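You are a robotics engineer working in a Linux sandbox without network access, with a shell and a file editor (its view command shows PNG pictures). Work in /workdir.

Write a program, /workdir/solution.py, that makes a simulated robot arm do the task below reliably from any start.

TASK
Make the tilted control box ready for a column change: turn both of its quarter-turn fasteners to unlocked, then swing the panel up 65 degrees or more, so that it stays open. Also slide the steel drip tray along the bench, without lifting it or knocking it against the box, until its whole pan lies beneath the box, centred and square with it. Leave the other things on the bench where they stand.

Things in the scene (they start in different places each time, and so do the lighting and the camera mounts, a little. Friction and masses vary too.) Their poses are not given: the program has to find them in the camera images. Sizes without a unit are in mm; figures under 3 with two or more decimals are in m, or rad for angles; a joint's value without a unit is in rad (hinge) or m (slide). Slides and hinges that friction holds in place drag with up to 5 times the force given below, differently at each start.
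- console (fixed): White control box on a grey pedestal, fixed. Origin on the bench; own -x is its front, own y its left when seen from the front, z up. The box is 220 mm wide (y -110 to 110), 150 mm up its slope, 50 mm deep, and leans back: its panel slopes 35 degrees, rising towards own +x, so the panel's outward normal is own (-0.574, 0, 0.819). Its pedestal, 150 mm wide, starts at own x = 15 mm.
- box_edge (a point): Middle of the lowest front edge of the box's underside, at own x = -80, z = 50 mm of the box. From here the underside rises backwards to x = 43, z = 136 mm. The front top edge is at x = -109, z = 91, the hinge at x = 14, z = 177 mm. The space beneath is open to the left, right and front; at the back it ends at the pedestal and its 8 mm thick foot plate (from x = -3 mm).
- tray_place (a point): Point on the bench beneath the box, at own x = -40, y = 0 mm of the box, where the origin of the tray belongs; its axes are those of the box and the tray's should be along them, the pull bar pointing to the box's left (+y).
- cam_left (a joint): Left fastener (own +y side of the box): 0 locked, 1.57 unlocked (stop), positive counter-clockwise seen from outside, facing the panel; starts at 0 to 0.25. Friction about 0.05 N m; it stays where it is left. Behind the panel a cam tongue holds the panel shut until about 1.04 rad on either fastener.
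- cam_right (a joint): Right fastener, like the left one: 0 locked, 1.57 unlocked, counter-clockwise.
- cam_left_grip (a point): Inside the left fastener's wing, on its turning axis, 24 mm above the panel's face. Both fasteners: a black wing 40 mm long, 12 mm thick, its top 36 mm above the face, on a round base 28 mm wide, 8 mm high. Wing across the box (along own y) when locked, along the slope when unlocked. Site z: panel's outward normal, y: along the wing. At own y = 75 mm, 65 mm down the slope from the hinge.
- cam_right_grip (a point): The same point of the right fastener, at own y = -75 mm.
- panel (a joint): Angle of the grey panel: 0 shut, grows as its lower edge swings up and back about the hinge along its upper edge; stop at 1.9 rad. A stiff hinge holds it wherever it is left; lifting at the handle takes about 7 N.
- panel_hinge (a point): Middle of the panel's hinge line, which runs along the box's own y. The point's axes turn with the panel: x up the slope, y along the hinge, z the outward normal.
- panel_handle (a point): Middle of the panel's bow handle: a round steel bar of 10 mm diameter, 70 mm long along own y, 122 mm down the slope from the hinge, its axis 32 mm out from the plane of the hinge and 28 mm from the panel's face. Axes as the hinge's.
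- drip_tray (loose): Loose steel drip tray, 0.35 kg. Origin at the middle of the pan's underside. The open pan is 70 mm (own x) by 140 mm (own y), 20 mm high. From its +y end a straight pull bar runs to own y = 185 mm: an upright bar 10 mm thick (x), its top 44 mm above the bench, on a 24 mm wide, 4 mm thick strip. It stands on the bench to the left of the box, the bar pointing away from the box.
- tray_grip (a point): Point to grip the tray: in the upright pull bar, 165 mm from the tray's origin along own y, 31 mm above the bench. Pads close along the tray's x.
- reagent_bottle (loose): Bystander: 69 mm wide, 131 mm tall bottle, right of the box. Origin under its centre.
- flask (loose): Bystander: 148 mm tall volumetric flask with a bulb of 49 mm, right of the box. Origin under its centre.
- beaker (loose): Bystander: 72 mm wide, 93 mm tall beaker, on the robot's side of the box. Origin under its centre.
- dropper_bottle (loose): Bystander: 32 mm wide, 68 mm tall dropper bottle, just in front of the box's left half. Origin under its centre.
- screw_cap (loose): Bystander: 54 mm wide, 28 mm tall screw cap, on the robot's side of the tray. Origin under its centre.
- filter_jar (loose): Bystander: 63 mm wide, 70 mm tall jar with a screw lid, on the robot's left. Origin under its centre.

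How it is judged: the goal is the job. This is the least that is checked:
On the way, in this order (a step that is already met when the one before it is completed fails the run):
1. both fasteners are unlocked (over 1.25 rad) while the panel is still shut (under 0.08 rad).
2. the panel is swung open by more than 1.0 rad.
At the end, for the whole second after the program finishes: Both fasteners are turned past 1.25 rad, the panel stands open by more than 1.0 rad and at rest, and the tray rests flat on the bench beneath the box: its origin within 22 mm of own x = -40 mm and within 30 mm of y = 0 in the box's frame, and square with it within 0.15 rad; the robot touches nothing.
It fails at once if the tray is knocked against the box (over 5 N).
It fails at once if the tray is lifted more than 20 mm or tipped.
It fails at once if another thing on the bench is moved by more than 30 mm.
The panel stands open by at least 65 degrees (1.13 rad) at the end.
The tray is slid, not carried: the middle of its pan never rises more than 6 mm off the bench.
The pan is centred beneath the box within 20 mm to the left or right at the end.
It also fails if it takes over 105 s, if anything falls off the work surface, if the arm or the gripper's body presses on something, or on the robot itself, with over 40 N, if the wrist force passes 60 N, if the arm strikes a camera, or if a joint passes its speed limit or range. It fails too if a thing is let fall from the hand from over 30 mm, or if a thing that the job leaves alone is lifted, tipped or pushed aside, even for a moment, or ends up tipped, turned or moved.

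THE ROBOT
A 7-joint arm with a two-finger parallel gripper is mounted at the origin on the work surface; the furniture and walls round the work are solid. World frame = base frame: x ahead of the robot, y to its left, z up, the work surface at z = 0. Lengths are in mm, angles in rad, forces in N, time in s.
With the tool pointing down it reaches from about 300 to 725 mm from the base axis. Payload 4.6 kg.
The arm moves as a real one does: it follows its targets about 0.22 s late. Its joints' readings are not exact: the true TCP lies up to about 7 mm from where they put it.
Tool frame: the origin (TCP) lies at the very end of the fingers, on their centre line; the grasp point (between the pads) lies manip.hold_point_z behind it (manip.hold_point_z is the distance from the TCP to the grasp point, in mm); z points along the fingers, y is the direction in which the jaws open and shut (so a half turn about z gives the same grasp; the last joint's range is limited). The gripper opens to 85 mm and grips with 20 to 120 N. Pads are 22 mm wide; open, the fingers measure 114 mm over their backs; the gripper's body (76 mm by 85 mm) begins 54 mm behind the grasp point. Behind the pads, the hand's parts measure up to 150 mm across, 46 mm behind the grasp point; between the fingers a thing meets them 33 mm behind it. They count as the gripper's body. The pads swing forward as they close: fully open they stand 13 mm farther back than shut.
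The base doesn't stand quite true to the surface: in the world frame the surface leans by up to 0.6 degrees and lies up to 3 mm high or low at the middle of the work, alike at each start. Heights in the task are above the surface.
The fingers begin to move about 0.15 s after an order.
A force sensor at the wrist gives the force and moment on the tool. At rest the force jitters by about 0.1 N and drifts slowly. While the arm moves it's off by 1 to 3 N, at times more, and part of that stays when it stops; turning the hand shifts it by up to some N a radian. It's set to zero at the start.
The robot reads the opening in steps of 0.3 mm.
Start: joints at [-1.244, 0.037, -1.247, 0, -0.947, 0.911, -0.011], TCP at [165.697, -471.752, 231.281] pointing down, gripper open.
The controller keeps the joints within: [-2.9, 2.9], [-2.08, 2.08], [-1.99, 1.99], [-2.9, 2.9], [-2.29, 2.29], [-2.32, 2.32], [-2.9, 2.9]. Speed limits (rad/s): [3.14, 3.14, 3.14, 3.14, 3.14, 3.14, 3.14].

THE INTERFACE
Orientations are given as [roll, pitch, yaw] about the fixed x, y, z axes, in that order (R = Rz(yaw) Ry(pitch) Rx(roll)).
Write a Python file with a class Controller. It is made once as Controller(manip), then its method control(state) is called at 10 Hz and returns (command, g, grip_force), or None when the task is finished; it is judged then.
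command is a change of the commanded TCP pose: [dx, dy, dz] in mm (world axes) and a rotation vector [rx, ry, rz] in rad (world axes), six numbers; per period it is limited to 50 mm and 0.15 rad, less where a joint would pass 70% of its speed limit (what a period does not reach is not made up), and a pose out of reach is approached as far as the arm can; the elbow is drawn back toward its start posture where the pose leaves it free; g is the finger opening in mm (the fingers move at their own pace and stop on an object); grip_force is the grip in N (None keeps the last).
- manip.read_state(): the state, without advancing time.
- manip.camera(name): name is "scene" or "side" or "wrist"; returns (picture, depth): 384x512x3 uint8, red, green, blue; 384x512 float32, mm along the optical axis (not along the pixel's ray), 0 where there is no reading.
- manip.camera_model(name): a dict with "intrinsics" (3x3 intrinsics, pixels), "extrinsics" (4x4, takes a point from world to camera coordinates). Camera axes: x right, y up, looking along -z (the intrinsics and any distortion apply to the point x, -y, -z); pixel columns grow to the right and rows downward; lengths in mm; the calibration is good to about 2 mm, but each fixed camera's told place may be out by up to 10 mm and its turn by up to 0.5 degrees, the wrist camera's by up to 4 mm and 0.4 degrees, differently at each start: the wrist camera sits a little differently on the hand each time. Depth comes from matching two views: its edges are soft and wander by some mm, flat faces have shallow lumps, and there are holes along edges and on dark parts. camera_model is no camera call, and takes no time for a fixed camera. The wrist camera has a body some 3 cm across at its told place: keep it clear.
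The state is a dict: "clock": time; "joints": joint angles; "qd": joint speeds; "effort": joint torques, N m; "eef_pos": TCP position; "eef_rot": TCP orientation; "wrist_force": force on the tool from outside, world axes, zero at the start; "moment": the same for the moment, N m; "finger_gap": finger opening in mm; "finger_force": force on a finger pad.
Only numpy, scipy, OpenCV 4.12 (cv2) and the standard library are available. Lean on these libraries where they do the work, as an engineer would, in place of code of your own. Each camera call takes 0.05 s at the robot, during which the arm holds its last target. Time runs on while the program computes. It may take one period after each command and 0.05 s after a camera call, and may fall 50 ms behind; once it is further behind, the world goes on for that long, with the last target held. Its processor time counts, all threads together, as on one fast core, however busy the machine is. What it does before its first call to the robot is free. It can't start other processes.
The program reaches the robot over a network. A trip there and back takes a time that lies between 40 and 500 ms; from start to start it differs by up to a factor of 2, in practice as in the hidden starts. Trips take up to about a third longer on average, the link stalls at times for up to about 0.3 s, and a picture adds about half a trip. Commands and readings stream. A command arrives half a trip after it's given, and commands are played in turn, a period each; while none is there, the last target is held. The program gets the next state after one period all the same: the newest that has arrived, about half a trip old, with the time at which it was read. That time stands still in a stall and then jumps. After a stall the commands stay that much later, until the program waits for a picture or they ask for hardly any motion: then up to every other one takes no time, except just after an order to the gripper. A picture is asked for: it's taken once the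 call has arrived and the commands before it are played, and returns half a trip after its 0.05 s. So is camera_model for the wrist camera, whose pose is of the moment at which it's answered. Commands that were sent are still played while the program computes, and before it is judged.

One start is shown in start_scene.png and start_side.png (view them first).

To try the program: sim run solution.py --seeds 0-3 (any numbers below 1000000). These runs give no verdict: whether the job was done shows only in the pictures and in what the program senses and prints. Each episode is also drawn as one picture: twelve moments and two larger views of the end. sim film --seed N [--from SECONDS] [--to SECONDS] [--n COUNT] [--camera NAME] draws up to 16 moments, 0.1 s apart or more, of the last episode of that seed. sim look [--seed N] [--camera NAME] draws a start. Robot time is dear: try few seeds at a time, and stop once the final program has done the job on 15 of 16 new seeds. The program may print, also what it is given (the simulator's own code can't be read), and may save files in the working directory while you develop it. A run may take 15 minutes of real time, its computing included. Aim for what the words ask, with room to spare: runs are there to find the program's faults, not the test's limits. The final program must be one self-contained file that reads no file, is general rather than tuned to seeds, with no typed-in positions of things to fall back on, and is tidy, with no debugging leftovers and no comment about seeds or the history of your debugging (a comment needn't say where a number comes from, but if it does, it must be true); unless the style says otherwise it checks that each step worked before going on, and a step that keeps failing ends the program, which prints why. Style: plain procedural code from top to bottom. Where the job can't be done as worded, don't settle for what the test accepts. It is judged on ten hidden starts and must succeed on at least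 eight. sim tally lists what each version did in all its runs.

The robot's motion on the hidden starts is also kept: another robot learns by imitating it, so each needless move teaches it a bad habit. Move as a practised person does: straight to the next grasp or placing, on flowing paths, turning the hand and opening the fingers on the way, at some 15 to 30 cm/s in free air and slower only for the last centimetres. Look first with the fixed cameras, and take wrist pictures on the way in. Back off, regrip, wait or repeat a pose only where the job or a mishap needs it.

View /workdir/start_scene.png

View /workdir/start_side.png

```bash
cd /workdir; ls -la; sim --help; sim run --help; sim look --help; sim film --help; nproc; python3 -c "import scipy, matplotlib; print(scipy.__version__)"
```

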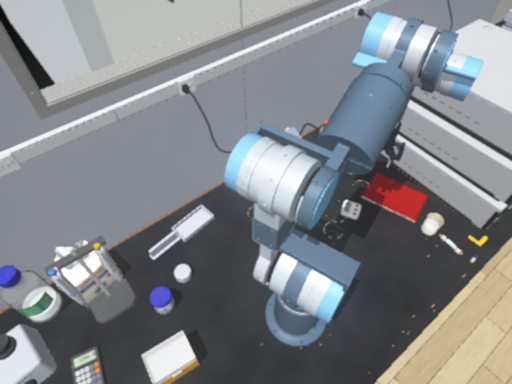

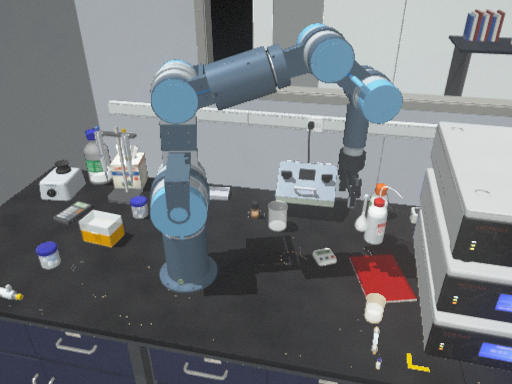

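```text
total 560
drwxr-xr-x  3 agent agent   4096 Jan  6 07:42 .
drwxr-xr-x 23 root  root    4096 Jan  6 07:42 ..
drwxr-xr-x  2 agent agent   4096 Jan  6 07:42 pics
-rw-r--r--  1 agent agent 248697 Jan  1  1970 start_scene.png
-rw-r--r--  1 agent agent 308293 Jan  1  1970 start_side.png
usage: sim [-h] {run,look,film,tally} ...

positional arguments:
  {run,look,film,tally}

options:
  -h, --help            show this help message and exit
usage: sim run [-h] [--seeds SEEDS] [--film] program

positional arguments:
  program

options:
  -h, --help     show this help message and exit
  --seeds SEEDS
  --film
usage: sim look [-h] [--seed SEED] [--camera CAMERA]

options:
  -h, --help       show this help message and exit
  --seed SEED
  --camera CAMERA
usage: sim film [-h] [--seed SEED] [--from START] [--to STOP] [--n N]
                [--camera CAMERA]

options:
  -h, --help       show this help message and exit
  --seed SEED
  --from START
  --to STOP
  --n N
  --camera CAMERA
4
Traceback (most recent call last):
  File "<string>", line 1, in <module>
    import scipy, matplotlib; print(scipy.__version__)
    ^^^^^^^^^^^^^^^^^^^^^^^^
ModuleNotFoundError: No module named 'matplotlib'
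```

```bash
cd /workdir; mkdir -p data; cat > probe.py <<'E'
import numpy as np, pickle, time, os
class Controller:
    def __init__(s, m):
        s.m=m
        print([a for a in dir(m) if not a.startswith('_')], m.hold_point_z)
        d={}
        st=m.read_state(); print(st)
        d['state']=st
        for n in ('scene','side','wrist'):
            d[n]=(*m.camera(n), m.camera_model(n))
            print(n, d[n][2], m.read_state()['clock'])
        k=len(os.listdir('/workdir/data'))
        pickle.dump(d,open(f'/workdir/data/s{k}.pkl','wb'))
    def control(s, st):
        print(st['clock'])
        return None
E
sim run probe.py --seeds 0-5; ls data pics
```

```text
seed 0: ran (2.39 s)
  peaks (forces smoothed over 0.04 s; joint_speed as a share of its limit): {'wrist_N': 0.03, 'joint_speed': 0.0}
  printed:
    ['Unreachable', 'camera', 'camera_model', 'hold_point_z', 'read_state'] 18.700000000000003
    {'clock': 0.0, 'joints': array([-1.24430427e+00,  3.71787339e-02, -1.24720084e+00,  6.08390570e-05,
           -9.47186749e-01,  9.10681704e-01, -1.12893784e-02]), 'qd': array([-1.29908768e-03, -5.20110977e-04, -9.56403675e-04, -2.38867223e-05,
            6.66955605e-04,  1.99970894e-03,  2.08335465e-04]), 'effort': array([-1.82126971e-01, -5.05542158e+01,  4.82527949e+01, -2.44282647e+00,
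            7.02369335e+00,  4.45875741e-02,  2.38840000e-02]), 'eef_pos': array([ 165.66015867, -471.56214025,  231.02319879]), 'eef_rot': array([-3.14152692e+00,  6.54675023e-04, -1.23303156e+00]), 'wrist_force': array([0., 0., 0.]), 'moment': array([-0.00301075, -0.00194746, -0.00452864]), 'finger_force': 0.0, 'finger_gap': 85.43999999999998}
    scene {'intrinsics': array([[355.93220573,   0.        , 258.09156972],
           [  0.        , 355.93220573, 186.74277663],
           [  0.        ,   0.        ,   1.        ]]), 'extrinsics': array([[-6.43572862e-01, -7.65036414e-01, -2.30923489e-02,
             1.08913523e+02],
           [ 5.82217112e-01, -5.08918191e-01,  6.34054816e-01,
            -3.77974750e+02],
           [-4.96827139e-01,  3.94615712e-01,  7.72943228e-01,
            -1.09123365e+03],
           [ 0.00000000e+00,  0.00000000e+00,  0.00000000e+00,
             1.00000000e+00]])} 0.2
    side {'intrinsics': array([[432.3924855 ,   0.        , 255.32981193],
           [  0.        , 432.3924855 , 187.84491605],
           [  0.        ,   0.        ,   1.        ]]), 'extrinsics': array([[ 1.70142048e-01, -9.85104060e-01, -2.49334189e-02,
            -2.26186763e+02],
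           [ 4.87329668e-01,  6.21235126e-02,  8.71005433e-01,
            -2.78564877e+02],
           [-8.56482036e-01, -1.60345443e-01,  4.90640256e-01,
            -1.37107336e+03],
           [ 0.00000000e+00,  0.00000000e+00,  0.00000000e+00,
             1.00000000e+00]])} 0.5167
    wrist {'intrinsics': array([[407.90880009,   0.        , 258.46727989],
           [  0.        , 407.90880009, 191.42363087],
           [  0.        ,   0.        ,   1.        ]]), 'extrinsics': array([[-9.43315983e-01, -3.31896000e-01,  2.96366607e-05,
            -2.16241390e+00],
           [ 3.13887348e-01, -8.92160739e-01, -3.24844500e-01,
            -4.30496574e+02],
           [ 1.07841031e-01, -3.06421706e-01,  9.45767440e-01,
            -5.42503543e+02],
           [ 0.00000000e+00,  0.00000000e+00,  0.00000000e+00,
             1.00000000e+00]])} 1.0
    1.0
seed 1: ran (2.03 s)
  peaks (forces smoothed over 0.04 s; joint_speed as a share of its limit): {'wrist_N': 0.03, 'joint_speed': 0.0}
  printed:
    ['Unreachable', 'camera', 'camera_model', 'hold_point_z', 'read_state'] 18.700000000000003
    {'clock': 0.0, 'joints': array([-1.24429753e+00,  3.71849142e-02, -1.24721025e+00,  5.41263767e-05,
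           -9.47184844e-01,  9.10699541e-01, -1.13027079e-02]), 'qd': array([-1.10289028e-03, -2.18398398e-05,  1.60337241e-03,  1.13680745e-03,
            8.35372772e-04,  9.81291288e-04,  5.92721924e-04]), 'effort': array([-1.78638070e-01, -5.05282550e+01,  4.82652751e+01, -2.41192312e+00,
            7.04681884e+00,  5.45583157e-02,  2.34775247e-02]), 'eef_pos': array([ 165.65738836, -471.55319969,  231.01576631]), 'eef_rot': array([-3.14153299e+00,  6.86262504e-04, -1.23301339e+00]), 'wrist_force': array([0., 0., 0.]), 'moment': array([ 0.00446891, -0.01022465,  0.00302507]), 'finger_force': 0.0, 'finger_gap': 85.43999999999998}
    scene {'intrinsics': array([[355.93220573,   0.        , 258.09156972],
           [  0.        , 355.93220573, 186.74277663],
           [  0.        ,   0.        ,   1.        ]]), 'extrinsics': array([[-6.02276469e-01, -7.98219119e-01, -1.04543639e-02,
             1.42653762e+02],
           [ 6.08740834e-01, -4.67703597e-01,  6.40849391e-01,
            -3.92994340e+02],
           [-5.16427780e-01,  3.79604510e-01,  7.67595443e-01,
            -1.08290644e+03],
           [ 0.00000000e+00,  0.00000000e+00,  0.00000000e+00,
             1.00000000e+00]])} 0.15
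    side {'intrinsics': array([[432.3924855 ,   0.        , 255.32981193],
           [  0.        , 432.3924855 , 187.84491605],
           [  0.        ,   0.        ,   1.        ]]), 'extrinsics': array([[ 1.66025255e-01, -9.86061009e-01, -1.09225441e-02,
            -2.41712451e+02],
           [ 5.05897266e-01,  7.56609556e-02,  8.59269094e-01,
            -2.73222046e+02],
           [-8.46465339e-01, -1.48186056e-01,  5.11407198e-01,
            -1.37129544e+03],
           [ 0.00000000e+00,  0.00000000e+00,  0.00000000e+00,
             1.00000000e+00]])} 0.3583
    wrist {'intrinsics': array([[407.90880009,   0.        , 258.46727989],
           [  0.        , 407.90880009, 191.42363087],
           [  0.        ,   0.        ,   1.        ]]), 'extrinsics': array([[-9.43316063e-01, -3.31895774e-01,  2.96300371e-05,
            -2.16094321e+00],
           [ 3.13887124e-01, -8.92160773e-01, -3.24844622e-01,
            -4.30497401e+02],
           [ 1.07840992e-01, -3.06421849e-01,  9.45767398e-01,
            -5.42500563e+02],
           [ 0.00000000e+00,  0.00000000e+00,  0.00000000e+00,
             1.00000000e+00]])} 0.6833
    0.6833
seed 2: ran (2.26 s)
  peaks (forces smoothed over 0.04 s; joint_speed as a share of its limit): {'wrist_N': 0.03, 'joint_speed': 0.0}
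  printed:
    ['Unreachable', 'camera', 'camera_model', 'hold_point_z', 'read_state'] 18.700000000000003
    {'clock': 0.0, 'joints': array([-1.24428845e+00,  3.71851451e-02, -1.24720591e+00,  6.02101825e-05,
           -9.47192181e-01,  9.10704951e-01, -1.12982136e-02]), 'qd': array([ 0.00087897,  0.00051348,  0.00095881, -0.00100202,  0.00066975,
            0.0002967 ,  0.00017798]), 'effort': array([-1.82595312e-01, -5.05520840e+01,  4.82264748e+01, -2.44310964e+00,
            7.03080557e+00,  4.63494924e-02, -4.19664085e-03]), 'eef_pos': array([ 165.6631221 , -471.54715282,  231.01692834]), 'eef_rot': array([-3.14152707e+00,  6.94837262e-04, -1.23300708e+00]), 'wrist_force': array([0., 0., 0.]), 'moment': array([ 0.00112548,  0.00587169, -0.00319794]), 'finger_force': 0.0, 'finger_gap': 85.43999999999998}
    scene {'intrinsics': array([[355.93220573,   0.        , 258.09156972],
           [  0.        , 355.93220573, 186.74277663],
           [  0.        ,   0.        ,   1.        ]]), 'extrinsics': array([[-6.11544936e-01, -7.91179434e-01, -6.92054464e-03,
             1.06524148e+02],
           [ 6.07722252e-01, -4.75306030e-01,  6.36205818e-01,
            -3.82639251e+02],
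           [-5.06642336e-01,  3.84862677e-01,  7.71488343e-01,
            -1.09669694e+03],
           [ 0.00000000e+00,  0.00000000e+00,  0.00000000e+00,
             1.00000000e+00]])} 0.2417
    side {'intrinsics': array([[432.3924855 ,   0.        , 255.32981193],
           [  0.        , 432.3924855 , 187.84491605],
           [  0.        ,   0.        ,   1.        ]]), 'extrinsics': array([[ 1.89974695e-01, -9.81440344e-01, -2.61623198e-02,
            -2.05824572e+02],
           [ 4.79757191e-01,  6.95499265e-02,  8.74640409e-01,
            -3.14933528e+02],
           [-8.56587796e-01, -1.78711106e-01,  4.84065789e-01,
            -1.36168536e+03],
           [ 0.00000000e+00,  0.00000000e+00,  0.00000000e+00,
             1.00000000e+00]])} 0.4917
    wrist {'intrinsics': array([[407.90880009,   0.        , 258.46727989],
           [  0.        , 407.90880009, 191.42363087],
           [  0.        ,   0.        ,   1.        ]]), 'extrinsics': array([[-9.43316103e-01, -3.31895660e-01,  2.96841457e-05,
            -2.16062660e+00],
           [ 3.13886981e-01, -8.92160766e-01, -3.24844780e-01,
            -4.30500965e+02],
           [ 1.07841055e-01, -3.06421994e-01,  9.45767344e-01,
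            -5.42498486e+02],
           [ 0.00000000e+00,  0.00000000e+00,  0.00000000e+00,
             1.00000000e+00]])} 0.8917
    0.8917
seed 3: ran (2.23 s)
  peaks (forces smoothed over 0.04 s; joint_speed as a share of its limit): {'wrist_N': 0.03, 'joint_speed': 0.0}
  printed:
    ['Unreachable', 'camera', 'camera_model', 'hold_point_z', 'read_state'] 18.700000000000003
    {'clock': 0.0, 'joints': array([-1.24429499e+00,  3.71839317e-02, -1.24721264e+00,  5.94438012e-05,
           -9.47175767e-01,  9.10695988e-01, -1.12960871e-02]), 'qd': array([ 1.78628763e-04,  7.78276036e-04, -1.10014017e-04, -6.89632647e-04,
            1.97238834e-05, -8.53482331e-04,  3.01818492e-06]), 'effort': array([-1.56238398e-01, -5.05409979e+01,  4.82400286e+01, -2.46681835e+00,
            7.03013063e+00,  6.14177552e-02,  2.88956414e-02]), 'eef_pos': array([ 165.66243016, -471.55641395,  231.01604195]), 'eef_rot': array([-3.14152803e+00,  6.74992061e-04, -1.23301597e+00]), 'wrist_force': array([0., 0., 0.]), 'moment': array([-0.00297425, -0.00413475, -0.00632275]), 'finger_force': 0.0, 'finger_gap': 85.43999999999998}
    scene {'intrinsics': array([[355.93220573,   0.        , 258.09156972],
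           [  0.        , 355.93220573, 186.74277663],
           [  0.        ,   0.        ,   1.        ]]), 'extrinsics': array([[-5.88554670e-01, -8.08366919e-01,  1.20964653e-02,
             1.13780771e+02],
           [ 6.26608233e-01, -4.46663482e-01,  6.38634368e-01,
            -3.93846721e+02],
           [-5.10847848e-01,  3.83450984e-01,  7.69415245e-01,
            -1.09789239e+03],
           [ 0.00000000e+00,  0.00000000e+00,  0.00000000e+00,
             1.00000000e+00]])} 0.1833
    side {'intrinsics': array([[432.3924855 ,   0.        , 255.32981193],
           [  0.        , 432.3924855 , 187.84491605],
           [  0.        ,   0.        ,   1.        ]]), 'extrinsics': array([[ 2.09003281e-01, -9.77498988e-01,  2.85194221e-02,
            -2.31871080e+02],
           [ 4.77688392e-01,  1.27497152e-01,  8.69228553e-01,
            -2.73374589e+02],
           [-8.53306175e-01, -1.68048222e-01,  4.93587242e-01,
            -1.38240060e+03],
           [ 0.00000000e+00,  0.00000000e+00,  0.00000000e+00,
             1.00000000e+00]])} 0.45
    wrist {'intrinsics': array([[407.90880009,   0.        , 258.46727989],
           [  0.        , 407.90880009, 191.42363087],
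           [  0.        ,   0.        ,   1.        ]]), 'extrinsics': array([[-9.43316104e-01, -3.31895656e-01,  2.96536503e-05,
            -2.16200715e+00],
           [ 3.13886964e-01, -8.92160700e-01, -3.24844975e-01,
            -4.30498196e+02],
           [ 1.07841092e-01, -3.06422189e-01,  9.45767276e-01,
            -5.42502060e+02],
           [ 0.00000000e+00,  0.00000000e+00,  0.00000000e+00,
             1.00000000e+00]])} 0.8667
    0.8667
seed 4: ran (2.03 s)
  peaks (forces smoothed over 0.04 s; joint_speed as a share of its limit): {'wrist_N': 0.03, 'joint_speed': 0.0}
  printed:
    ['Unreachable', 'camera', 'camera_model', 'hold_point_z', 'read_state'] 18.700000000000003
    {'clock': 0.0, 'joints': array([-1.24429594e+00,  3.71851982e-02, -1.24720781e+00,  6.48512010e-05,
           -9.47183437e-01,  9.10695528e-01, -1.13107214e-02]), 'qd': array([-3.45318417e-04, -5.60253961e-04, -4.61196778e-04,  2.92541200e-04,
            5.34302445e-04, -3.05889110e-04, -4.60526362e-07]), 'effort': array([-1.73278851e-01, -5.05730942e+01,  4.82305417e+01, -2.43834874e+00,
            7.01832077e+00,  8.05262735e-02, -1.04856260e-02]), 'eef_pos': array([ 165.66381493, -471.55412613,  231.01689483]), 'eef_rot': array([-3.14152279e+00,  6.78577434e-04, -1.23300075e+00]), 'wrist_force': array([0., 0., 0.]), 'moment': array([ 0.01174398, -0.00843501,  0.01261169]), 'finger_force': 0.0, 'finger_gap': 85.43999999999998}
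    scene {'intrinsics': array([[355.93220573,   0.        , 258.09156972],
           [  0.        , 355.93220573, 186.74277663],
           [  0.        ,   0.        ,   1.        ]]), 'extrinsics': array([[-6.15310139e-01, -7.88280573e-01,  2.67789317e-03,
             1.21905889e+02],
           [ 6.10591863e-01, -4.74457136e-01,  6.34088324e-01,
            -3.92095577e+02],
           [-4.98568962e-01,  3.91796074e-01,  7.73255990e-01,
            -1.11415301e+03],
           [ 0.00000000e+00,  0.00000000e+00,  0.00000000e+00,
             1.00000000e+00]])} 0.1583
    side {'intrinsics': array([[432.3924855 ,   0.        , 255.32981193],
           [  0.        , 432.3924855 , 187.84491605],
           [  0.        ,   0.        ,   1.        ]]), 'extrinsics': array([[ 1.85058576e-01, -9.82637728e-01,  1.32822744e-02,
            -2.42216110e+02],
           [ 4.82221939e-01,  1.02576146e-01,  8.70023066e-01,
            -2.90366213e+02],
           [-8.56279934e-01, -1.54600226e-01,  4.92832066e-01,
            -1.37620314e+03],
           [ 0.00000000e+00,  0.00000000e+00,  0.00000000e+00,
             1.00000000e+00]])} 0.35
    wrist {'intrinsics': array([[407.90880009,   0.        , 258.46727989],
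           [  0.        , 407.90880009, 191.42363087],
           [  0.        ,   0.        ,   1.        ]]), 'extrinsics': array([[-9.43316074e-01, -3.31895743e-01,  2.94925806e-05,
            -2.16020798e+00],
           [ 3.13887125e-01, -8.92160738e-01, -3.24844717e-01,
            -4.30496230e+02],
           [ 1.07840891e-01, -3.06421986e-01,  9.45767365e-01,
            -5.42499985e+02],
           [ 0.00000000e+00,  0.00000000e+00,  0.00000000e+00,
             1.00000000e+00]])} 0.675
    0.675
seed 5: ran (2.13 s)
  peaks (forces smoothed over 0.04 s; joint_speed as a share of its limit): {'wrist_N': 0.03, 'joint_speed': 0.0}
  printed:
    ['Unreachable', 'camera', 'camera_model', 'hold_point_z', 'read_state'] 18.700000000000003
    {'clock': 0.0, 'joints': array([-1.24429448e+00,  3.71780475e-02, -1.24720957e+00,  4.91596797e-05,
           -9.47182156e-01,  9.10687054e-01, -1.13127640e-02]), 'qd': array([-6.15478038e-04, -1.15376282e-03,  5.62756388e-04, -4.48020604e-05,
            6.11123320e-04, -1.72930778e-03, -7.78354076e-04]), 'effort': array([-1.62450693e-01, -5.05793996e+01,  4.82543351e+01, -2.47876793e+00,
            7.01363610e+00,  3.99021856e-02,  3.44781840e-02]), 'eef_pos': array([ 165.65870916, -471.55956912,  231.01985676]), 'eef_rot': array([-3.14153801e+00,  6.63596363e-04, -1.23300169e+00]), 'wrist_force': array([0., 0., 0.]), 'moment': array([-0.0009925 ,  0.00265661,  0.00425857]), 'finger_force': 0.0, 'finger_gap': 85.43999999999998}
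    scene {'intrinsics': array([[355.93220573,   0.        , 258.09156972],
           [  0.        , 355.93220573, 186.74277663],
           [  0.        ,   0.        ,   1.        ]]), 'extrinsics': array([[-6.07805298e-01, -7.94028344e-01, -9.57643733e-03,
             1.41901715e+02],
           [ 5.92987858e-01, -4.61869608e-01,  6.59577036e-01,
            -4.09206846e+02],
           [-5.28145927e-01,  3.95215706e-01,  7.51575961e-01,
            -1.08320187e+03],
           [ 0.00000000e+00,  0.00000000e+00,  0.00000000e+00,
             1.00000000e+00]])} 0.1167
    side {'intrinsics': array([[432.3924855 ,   0.        , 255.32981193],
           [  0.        , 432.3924855 , 187.84491605],
           [  0.        ,   0.        ,   1.        ]]), 'extrinsics': array([[ 1.99202962e-01, -9.79624912e-01, -2.55579876e-02,
            -2.05124049e+02],
           [ 4.90834451e-01,  7.71680271e-02,  8.67828691e-01,
            -2.88513187e+02],
           [-8.48174346e-01, -1.85418787e-01,  4.96205756e-01,
            -1.36304930e+03],
           [ 0.00000000e+00,  0.00000000e+00,  0.00000000e+00,
             1.00000000e+00]])} 0.4917
    wrist {'intrinsics': array([[407.90880009,   0.        , 258.46727989],
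           [  0.        , 407.90880009, 191.42363087],
           [  0.        ,   0.        ,   1.        ]]), 'extrinsics': array([[-9.43316053e-01, -3.31895802e-01,  2.95322755e-05,
            -2.16165011e+00],
           [ 3.13887176e-01, -8.92160742e-01, -3.24844659e-01,
            -4.30500652e+02],
           [ 1.07840926e-01, -3.06421911e-01,  9.45767385e-01,
            -5.42500414e+02],
           [ 0.00000000e+00,  0.00000000e+00,  0.00000000e+00,
             1.00000000e+00]])} 0.775
    0.775
6 run
data:
s0.pkl
s1.pkl
s2.pkl
s3.pkl
s4.pkl
s5.pkl

pics:
```

```bash
cd /workdir; cat > viz.py <<'E'
import numpy as np, pickle, cv2, sys
def cloud(depth, model):
    K=model['intrinsics']; E=np.linalg.inv(model['extrinsics'])
    v,u=np.indices(depth.shape)
    p=np.stack([(u-K[0,2])/K[0,0]*depth, -(v-K[1,2])/K[1,1]*depth, -depth],-1)
    return p@E[:3,:3].T+E[:3,3]
def top(views, x=(100,900), y=(-600,400), s=1, zmax=220, mode='z'):
    im=np.zeros((int((x[1]-x[0])*s),int((y[1]-y[0])*s),3),np.uint8)
    for rgb,d,m in views:
        P=cloud(d,m); ok=(d>0)&(P[...,2]<zmax)
        p=P[ok]; c=rgb[ok][:,::-1]
        if mode=='z': c=cv2.applyColorMap(np.clip((p[:,2]+10)/zmax*255,0,255).astype(np.uint8)[:,None],cv2.COLORMAP_TURBO)[:,0]
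        o=np.argsort(p[:,2])
        for pp,cc in zip(p[o],c[o]):
            cv2.circle(im,(int((y[1]-pp[1])*s),int((x[1]-pp[0])*s)),1,tuple(int(t) for t in cc),-1)
    return im
if __name__=='__main__':
    D=[pickle.load(open(f'data/s{i}.pkl','rb')) for i in range(6)]
    cv2.imwrite('pics/a.png',np.vstack([np.hstack([d[n][0][...,::-1] for n in('scene','side','wrist')]) for d in D[:4]]))
    d=D[0]
    cv2.imwrite('pics/b.png',np.vstack([np.hstack([top([d[n]],mode=m,s=.8) for n in('scene','side')]) for m in 'zc']))
    for d in D: print([np.linalg.inv(d[n][2]['extrinsics'])[:3,3].round() for n in ('scene','side','wrist')])
E
python3 viz.py
```

View /workdir/pics/a.png

View /workdir/pics/b.png

```text
[array([-234.,  341., 1085.]), array([-982., -421.,  933.]), array([ 192., -551.,  373.])]
[array([-247.,  337., 1095.]), array([-1001.,  -424.,   927.]), array([ 192., -551.,  373.])]
[array([-252.,  322., 1086.]), array([-1000.,  -425.,   910.]), array([ 192., -551.,  373.])]
[array([-258.,  324., 1090.]), array([-976., -423.,  929.]), array([ 192., -551.,  373.])]
[array([-241.,  347., 1110.]), array([-994., -421.,  934.]), array([ 192., -551.,  373.])]
[array([-243.,  352., 1085.]), array([-974., -431.,  921.]), array([ 192., -551.,  373.])]
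```

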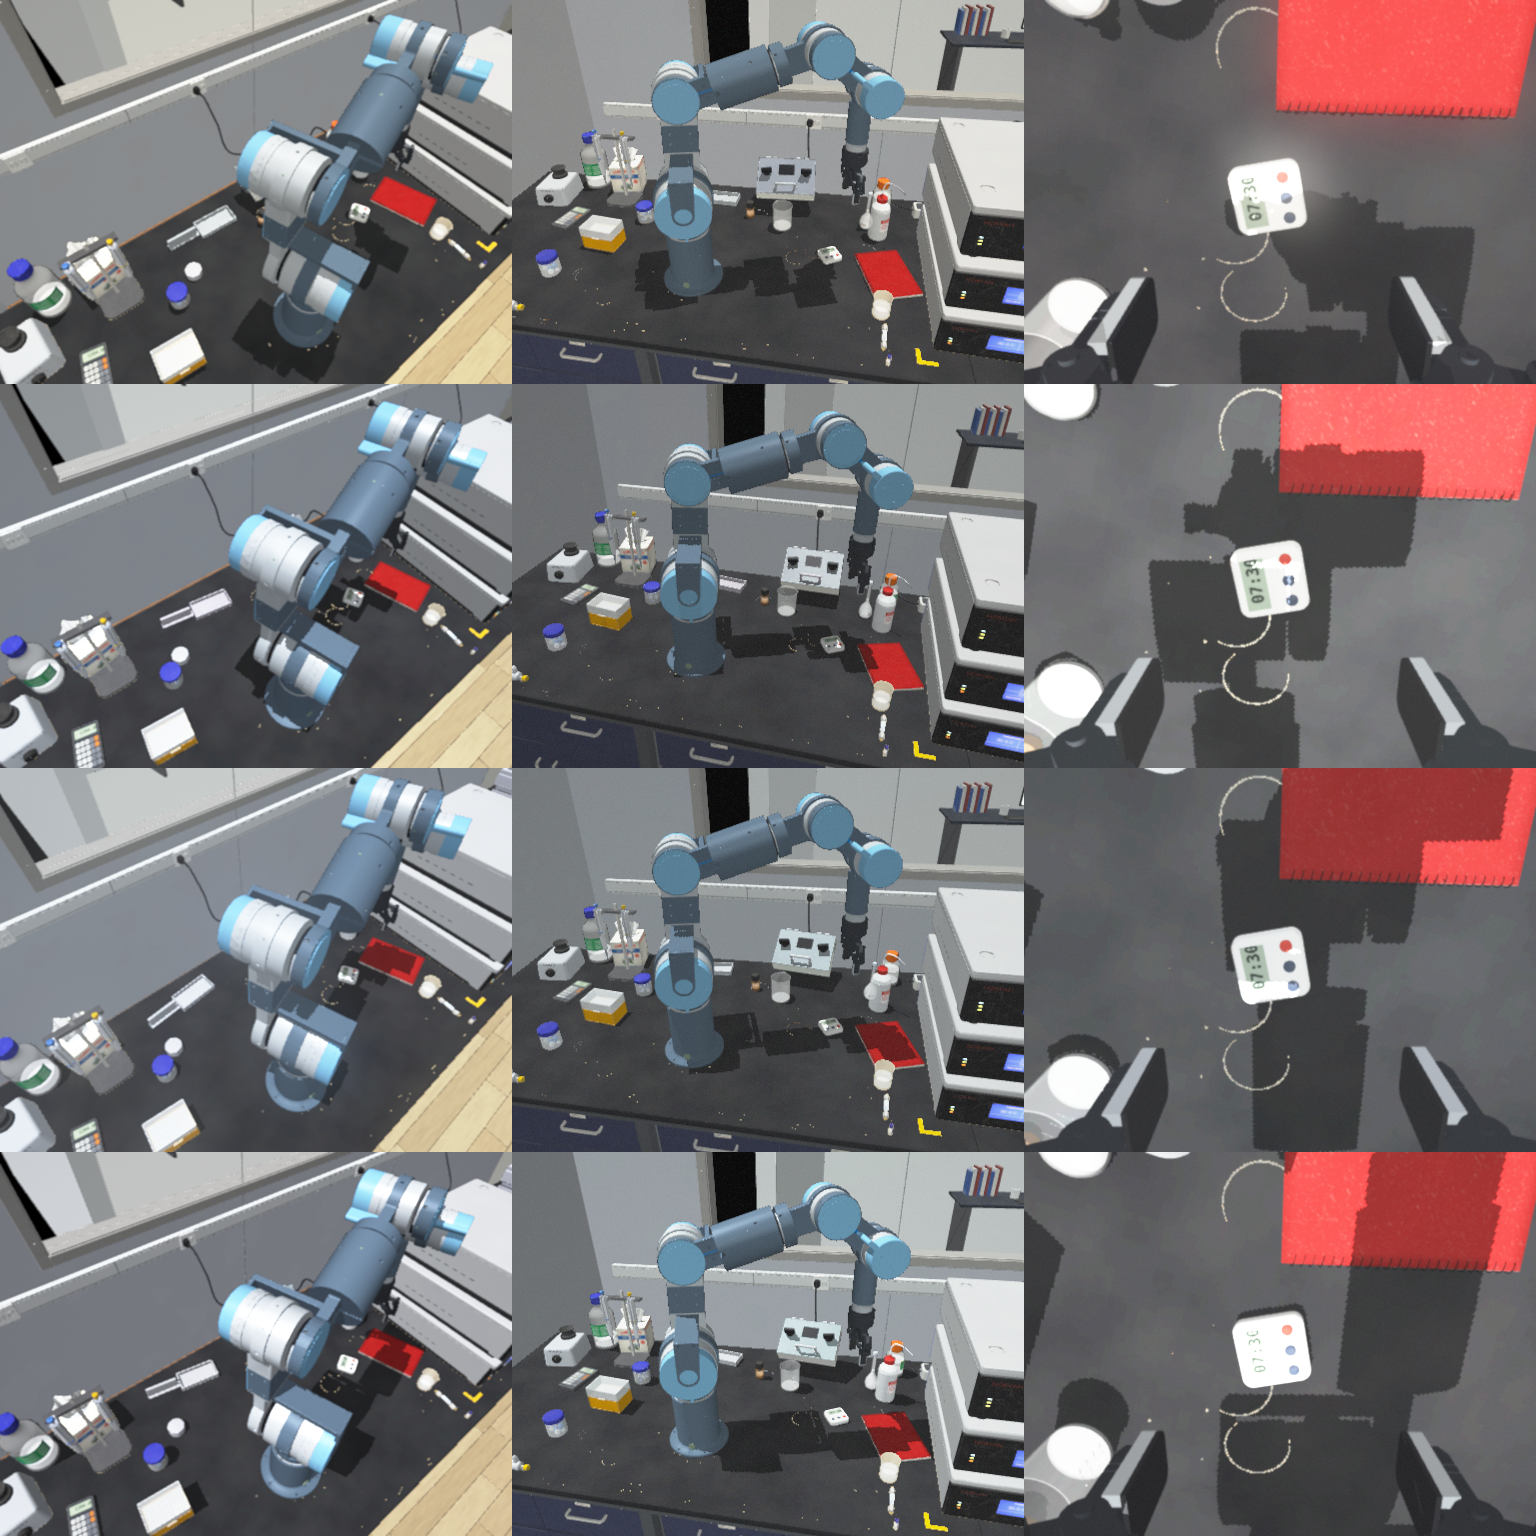

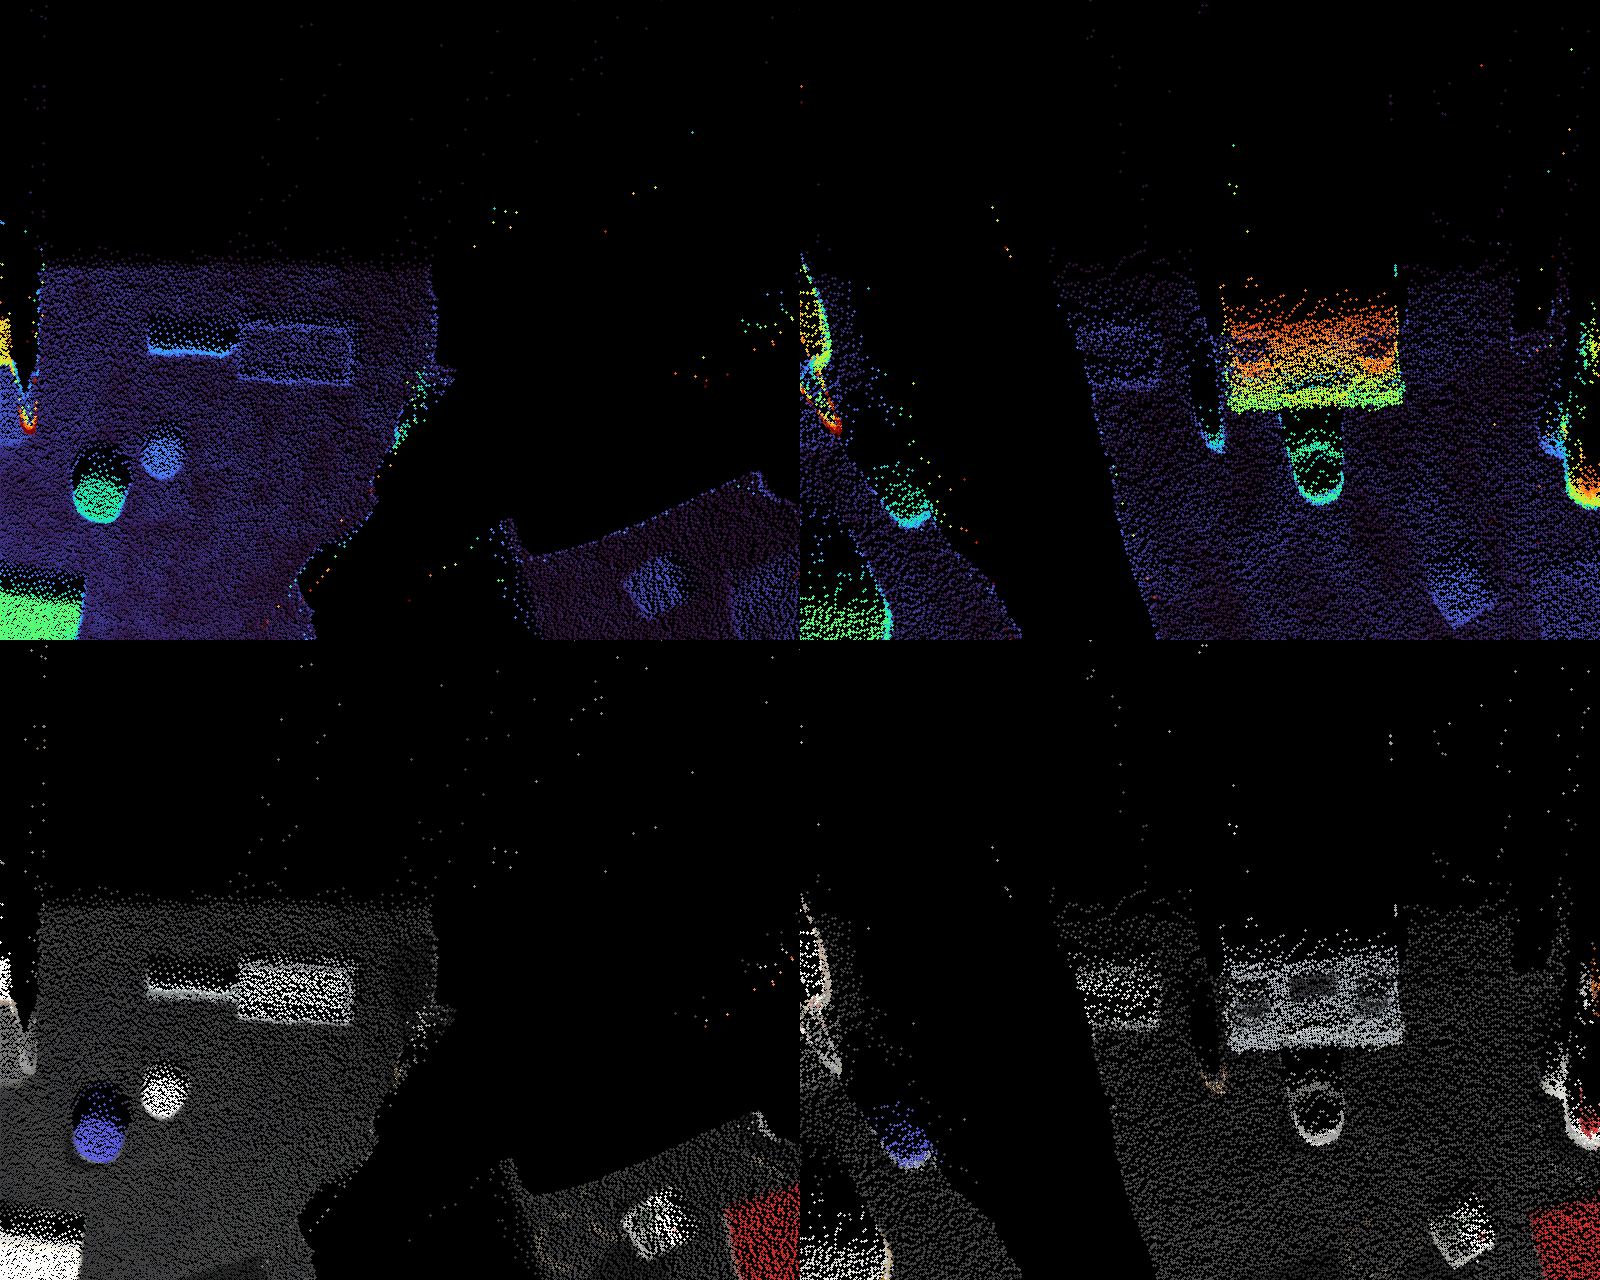

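```bash
cd /workdir; cat > v2.py <<'E'
from viz import *
from scipy.spatial.transform import Rotation as R
D=[pickle.load(open(f'data/s{i}.pkl','rb')) for i in range(6)]
rows=[]
for d in D:
    rgb,dep,m=d['wrist']; st=d['state']
    Rt=R.from_euler('xyz',st['eef_rot']).as_matrix()
    P=(cloud(dep,m)-st['eef_pos'])@Rt
    E=np.linalg.inv(m['extrinsics']); 
    dc=cv2.applyColorMap(np.clip((dep-100)*3,0,255).astype(np.uint8),cv2.COLORMAP_TURBO); dc[dep==0]=0
    rows.append(cv2.resize(np.hstack([rgb[260:,:160,::-1],rgb[260:,350:,::-1],dc[260:,:160],dc[260:,350:]]),None,fx=2.4,fy=2.4,interpolation=cv2.INTER_NEAREST))
    for s in (-1,1):
        k=(dep>0)&(dep<200)&(P[...,1]*s>0)&(P[...,2]>-40)
        print(k.sum(), np.percentile(P[k],[2,50,98],axis=0).T.round(1).tolist() if k.any() else None)
print(Rt.T@(E[:3,3]-st['eef_pos']), Rt.T@E[:3,:3])
cv2.imwrite('pics/a.png',np.vstack(rows[:5]))
d=D[0]
cv2.imwrite('pics/b.png',np.hstack([top([d['scene'],d['side']],x=(-300,1300),y=(-1100,700),s=.5,zmax=900),cv2.resize(d['side'][0][130:250,190:325,::-1],(900,800),interpolation=cv2.INTER_CUBIC)]))
E
python3 v2.py
```

View /workdir/pics/a.png

View /workdir/pics/b.png

```text
2938 [[-19.6, 4.3, 9.6], [-62.8, -44.8, -43.9], [-39.6, -29.6, -5.5]]
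2782 [[-20.1, 5.0, 9.8], [40.8, 42.0, 60.3], [-39.6, -29.6, -5.6]]
2783 [[-20.6, 6.1, 11.5], [-63.7, -42.2, -41.1], [-39.7, -29.6, 2.2]]
2807 [[-19.5, 6.5, 11.6], [43.5, 44.4, 60.0], [-39.6, -30.0, -5.4]]
2713 [[-23.9, 3.8, 8.8], [-61.4, -41.0, -40.0], [-39.6, -29.9, 2.4]]
2872 [[-20.7, 4.0, 9.0], [44.7, 45.6, 62.3], [-39.5, -29.6, -5.9]]
2959 [[-26.8, 3.1, 8.4], [-65.9, -41.8, -40.8], [-39.7, -28.9, 0.8]]
2883 [[-24.3, 3.1, 8.2], [43.9, 44.9, 62.8], [-39.6, -29.2, 1.0]]
3171 [[-16.6, 6.5, 11.6], [-59.9, -42.2, -41.3], [-39.6, -27.8, 1.4]]
3127 [[-14.9, 7.0, 11.9], [43.3, 44.2, 64.4], [-39.5, -28.2, -3.6]]
3109 [[-16.3, 8.9, 14.0], [-65.4, -41.4, -40.4], [-39.6, -28.6, 3.2]]
3064 [[-14.3, 8.8, 13.7], [44.2, 45.1, 62.7], [-39.6, -28.4, -0.3]]
[  83.47728385    1.85944541 -142.26909612] [[ 5.17935392e-04  9.45982621e-01  3.24216921e-01]
 [ 9.99999862e-01 -4.62554779e-04 -2.47878915e-04]
 [-8.45210596e-05  3.24217005e-01 -9.45982731e-01]]
```

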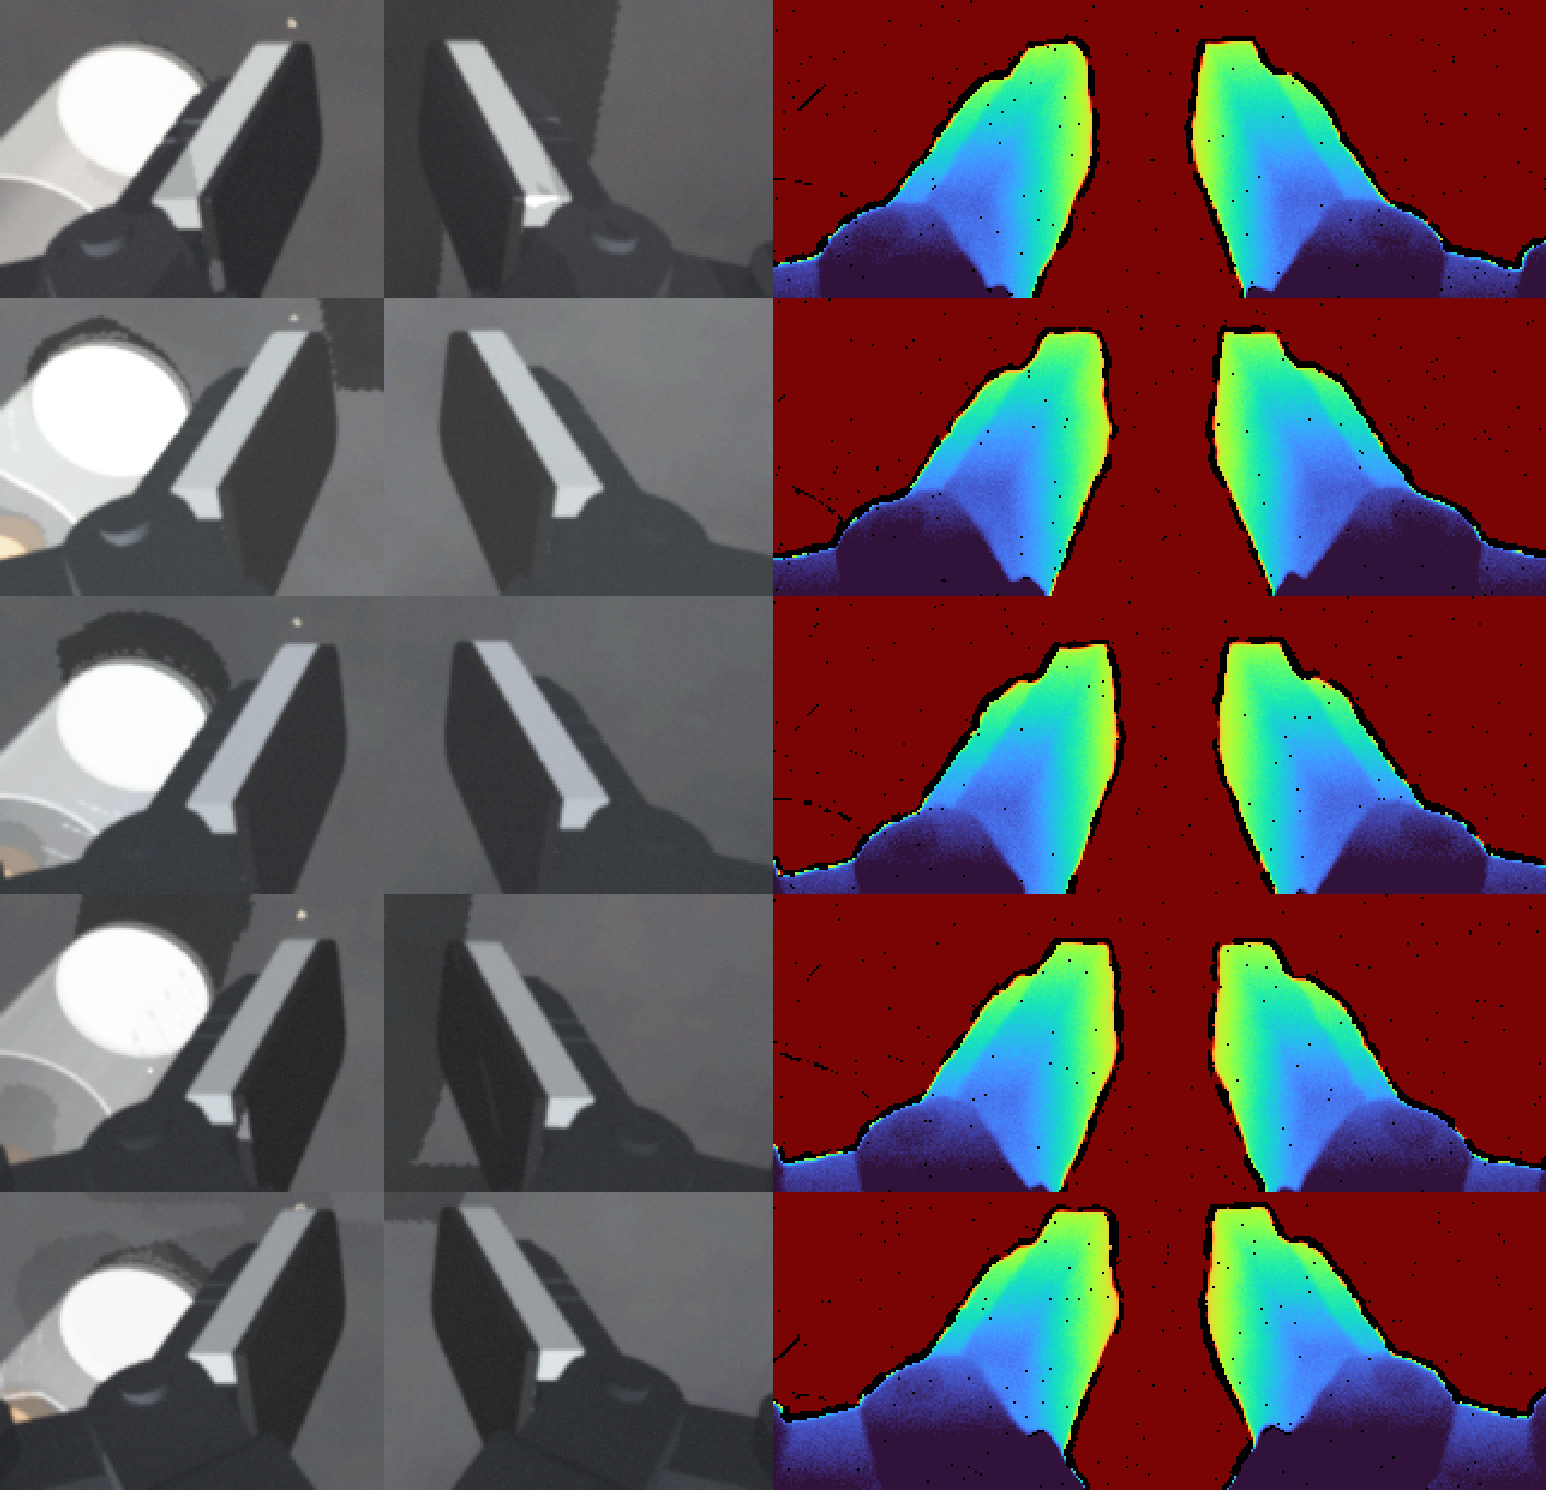

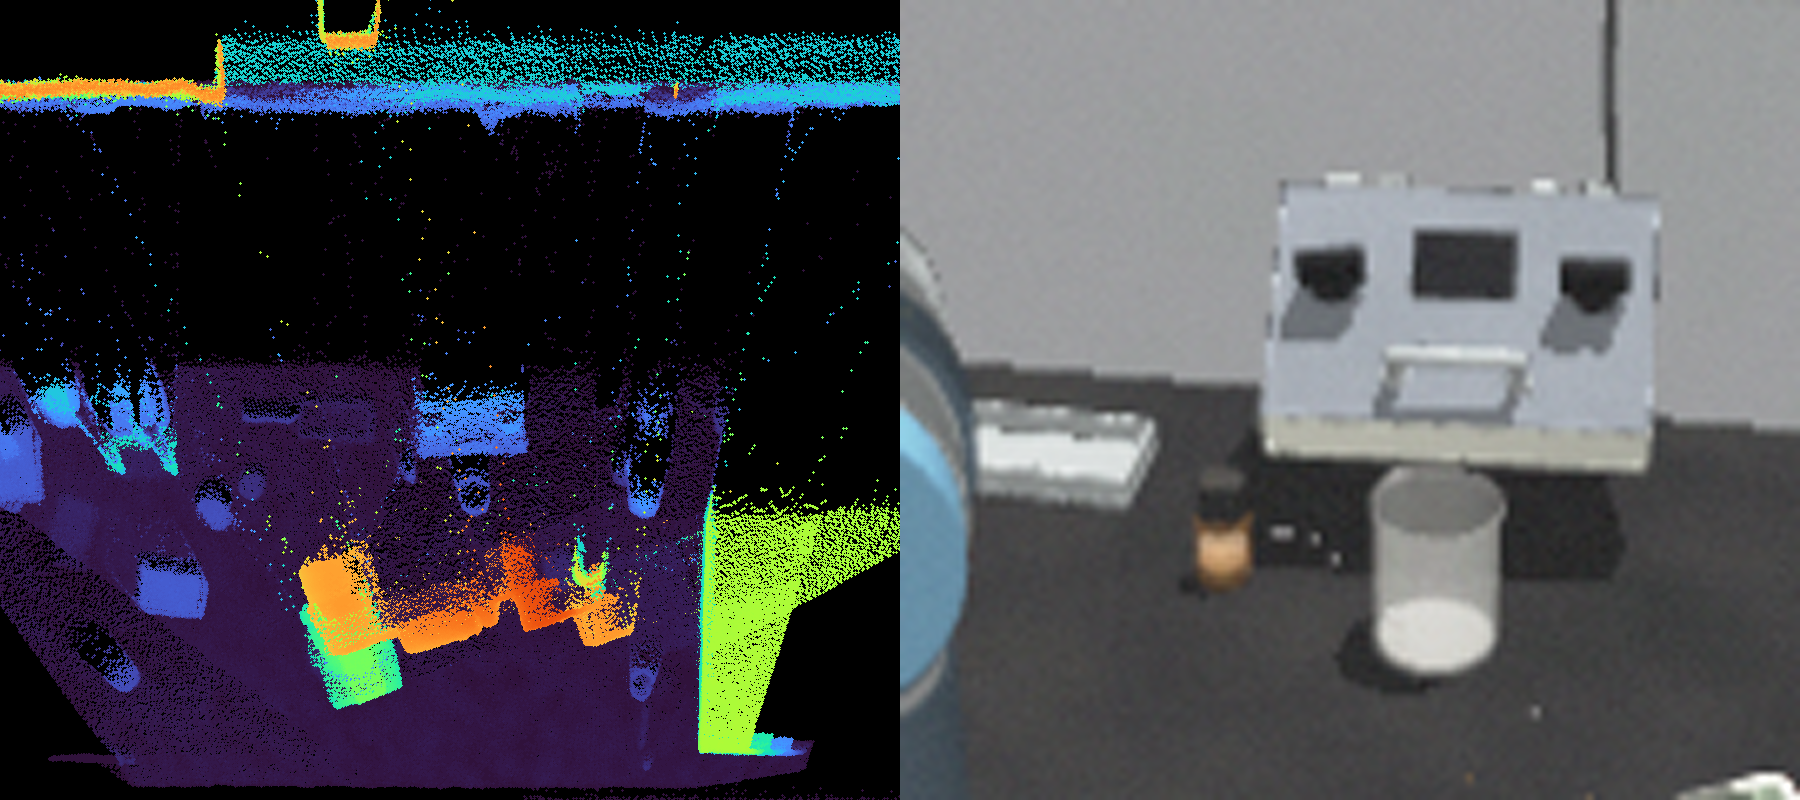

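```bash
cd /workdir; cat > lib1.py <<'E'
import numpy as np, cv2
from scipy import ndimage
from scipy.spatial.transform import Rotation as Rot
SLOPE=np.radians(35)
def cloud(depth, K, T):
    v,u=np.indices(depth.shape)
    p=np.stack([(u-K[0,2])/K[0,0]*depth, -(v-K[1,2])/K[1,1]*depth, -depth],-1)
    return p@T[:3,:3].T+T[:3,3]
def bench(p):
    p=p[np.abs(p[:,2])<30][::7]
    A=np.c_[p[:,:2],np.ones(len(p))]; c=np.array([0,0,np.median(p[:,2])])
    for tol in (12,6,4):
        k=np.abs(p[:,2]-A@c)<tol; c=np.linalg.lstsq(A[k],p[k,2],rcond=None)[0]
    return c
def fixed(view):
    rgb,d,m=view
    P=cloud(d,m['intrinsics'],np.linalg.inv(m['extrinsics']))
    r=np.hypot(P[...,0],P[...,1]); k=(d>0)&(r>200)&(r<800)&(P[...,0]>0)
    p=P[k]; c=bench(p); p[:,2]-=p[:,:2]@c[:2]+c[2]
    return p,rgb[k].mean(1),c
def rot2(a): return np.array([[np.cos(a),-np.sin(a)],[np.sin(a),np.cos(a)]])
def coarse_box(p):
    p=p[(p[:,2]>95)&(p[:,2]<175)]
    p=p[np.unique(np.floor(p/6).astype(int)@[1,1000,1000000],return_index=True)[1]]
    best=(0,)
    e=np.arange(-900,901,5)
    for yaw in np.arange(-1.0,1.0,.03):
        q=p[:,:2]@rot2(yaw); q[:,0]-=-109+(p[:,2]-4-91)/np.tan(SLOPE)
        H=np.histogram2d(q[:,0],q[:,1],[e,e])[0].astype(np.float32)
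        H=cv2.sepFilter2D(H,-1,np.ones(45),np.array([.5,1,1,1,.5]))
        i,j=np.unravel_index(H.argmax(),H.shape)
        if H[i,j]>best[0]: best=(H[i,j],rot2(yaw)@[e[i]+2.5,e[j]+2.5],yaw)
    return best
def coarse_tray(p,g,box):
    q=(p[:,:2]-box[1])@rot2(box[2])
    k=(np.abs(q[:,0]+40)<200)&(q[:,1]>115)&(q[:,1]<600)&(p[:,2]<55)&(p[:,2]>-15)
    q,g=q[k],g[k]; b=g>1.5*np.median(g)+10
    q=q[b]; best=(-1e9,)
    e=np.arange(-700,701,4)
    T=np.zeros((31,111),np.float32); X,Y=np.meshgrid((np.arange(31)-15)*4,(np.arange(111)-55)*4,indexing='ij')
    inside=((abs(X)<=35)&(abs(Y)<=70))|((abs(X)<=12)&(Y>0)&(Y<=185))
    T=np.where(inside,1,-.5*ndimage.binary_dilation(inside,iterations=4)).astype(np.float32)
    for yaw in np.arange(-.7,.7,.03):
        r=q@rot2(yaw)
        H=(np.histogram2d(r[:,0],r[:,1],[e,e])[0]>0).astype(np.float32)
        H=cv2.filter2D(H,-1,T)
        i,j=np.unravel_index(H.argmax(),H.shape)
        if H[i,j]>best[0]: best=(H[i,j],rot2(yaw)@[e[i]+2,e[j]+2],yaw)
    return best
E
cat > t1.py <<'E'
from lib1 import *
import pickle,time
for i in range(6):
    d=pickle.load(open(f'data/s{i}.pkl','rb'))
    t=time.time()
    p,g,c=fixed(d['side']); b=coarse_box(p); t1=time.time()
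    p,g,c2=fixed(d['scene']); tr=coarse_tray(p,g,b)
    print(b,tr,c.round(4),c2.round(4),t1-t,time.time()-t1)
E
python3 t1.py
```

```text
(np.float32(836.0), array([ 493.56470727, -243.83678913]), np.float64(0.08000000000000096)) (np.float32(511.0), array([-18.02458718, 278.68820258]), np.float64(-0.12999999999999945)) [-1.4000e-03  5.0000e-04 -4.2922e+00] [ 2.500e-03  7.600e-03 -6.419e+00] 0.3000822067260742 2.005537986755371
(np.float32(783.0), array([ 489.35042729, -317.40929305]), np.float64(-0.00999999999999912)) (np.float32(520.5), array([-47.44731306, 348.47776469]), np.float64(-0.09999999999999942)) [ 0.0055 -0.0052 -0.4742] [ 4.8000e-03 -4.0000e-04 -1.2256e+00] 0.29285311698913574 1.4267542362213135
(np.float32(843.0), array([ 486.65480988, -308.18759874]), np.float64(-0.12999999999999923)) (np.float32(512.5), array([-80.18272918, 365.35288413]), np.float64(0.20000000000000084)) [-0.0074  0.0083 -5.7081] [-3.6000e-03  9.6000e-03  4.6589e+00] 0.3350040912628174 1.8118834495544434
(np.float32(866.5), array([ 498.51494096, -294.61051177]), np.float64(-0.12999999999999923)) (np.float32(519.5), array([-88.08210125, 349.80214899]), np.float64(-0.03999999999999937)) [0.0066 0.0088 5.9679] [ 2.7000e-03  9.8000e-03 -8.1807e+00] 0.27711963653564453 1.9897749423980713
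(np.float32(845.0), array([ 504.76909185, -285.34306354]), np.float64(-0.12999999999999923)) (np.float32(500.5), array([-92.10239258, 304.2189167 ]), np.float64(0.020000000000000684)) [-4.4000e-03  7.1000e-03 -5.7882e+00] [-3.0000e-03  2.3000e-03  7.0421e+00] 0.14804291725158691 1.3208386898040771
(np.float32(881.0), array([ 496.38203257, -247.82529681]), np.float64(-0.06999999999999917)) (np.float32(518.5), array([-71.7533867 , 266.49474947]), np.float64(-0.09999999999999942)) [-4.0000e-04  7.8000e-03  8.3456e+00] [-2.100e-03 -4.000e-04  6.025e+00] 0.15721344947814941 1.3072881698608398
```

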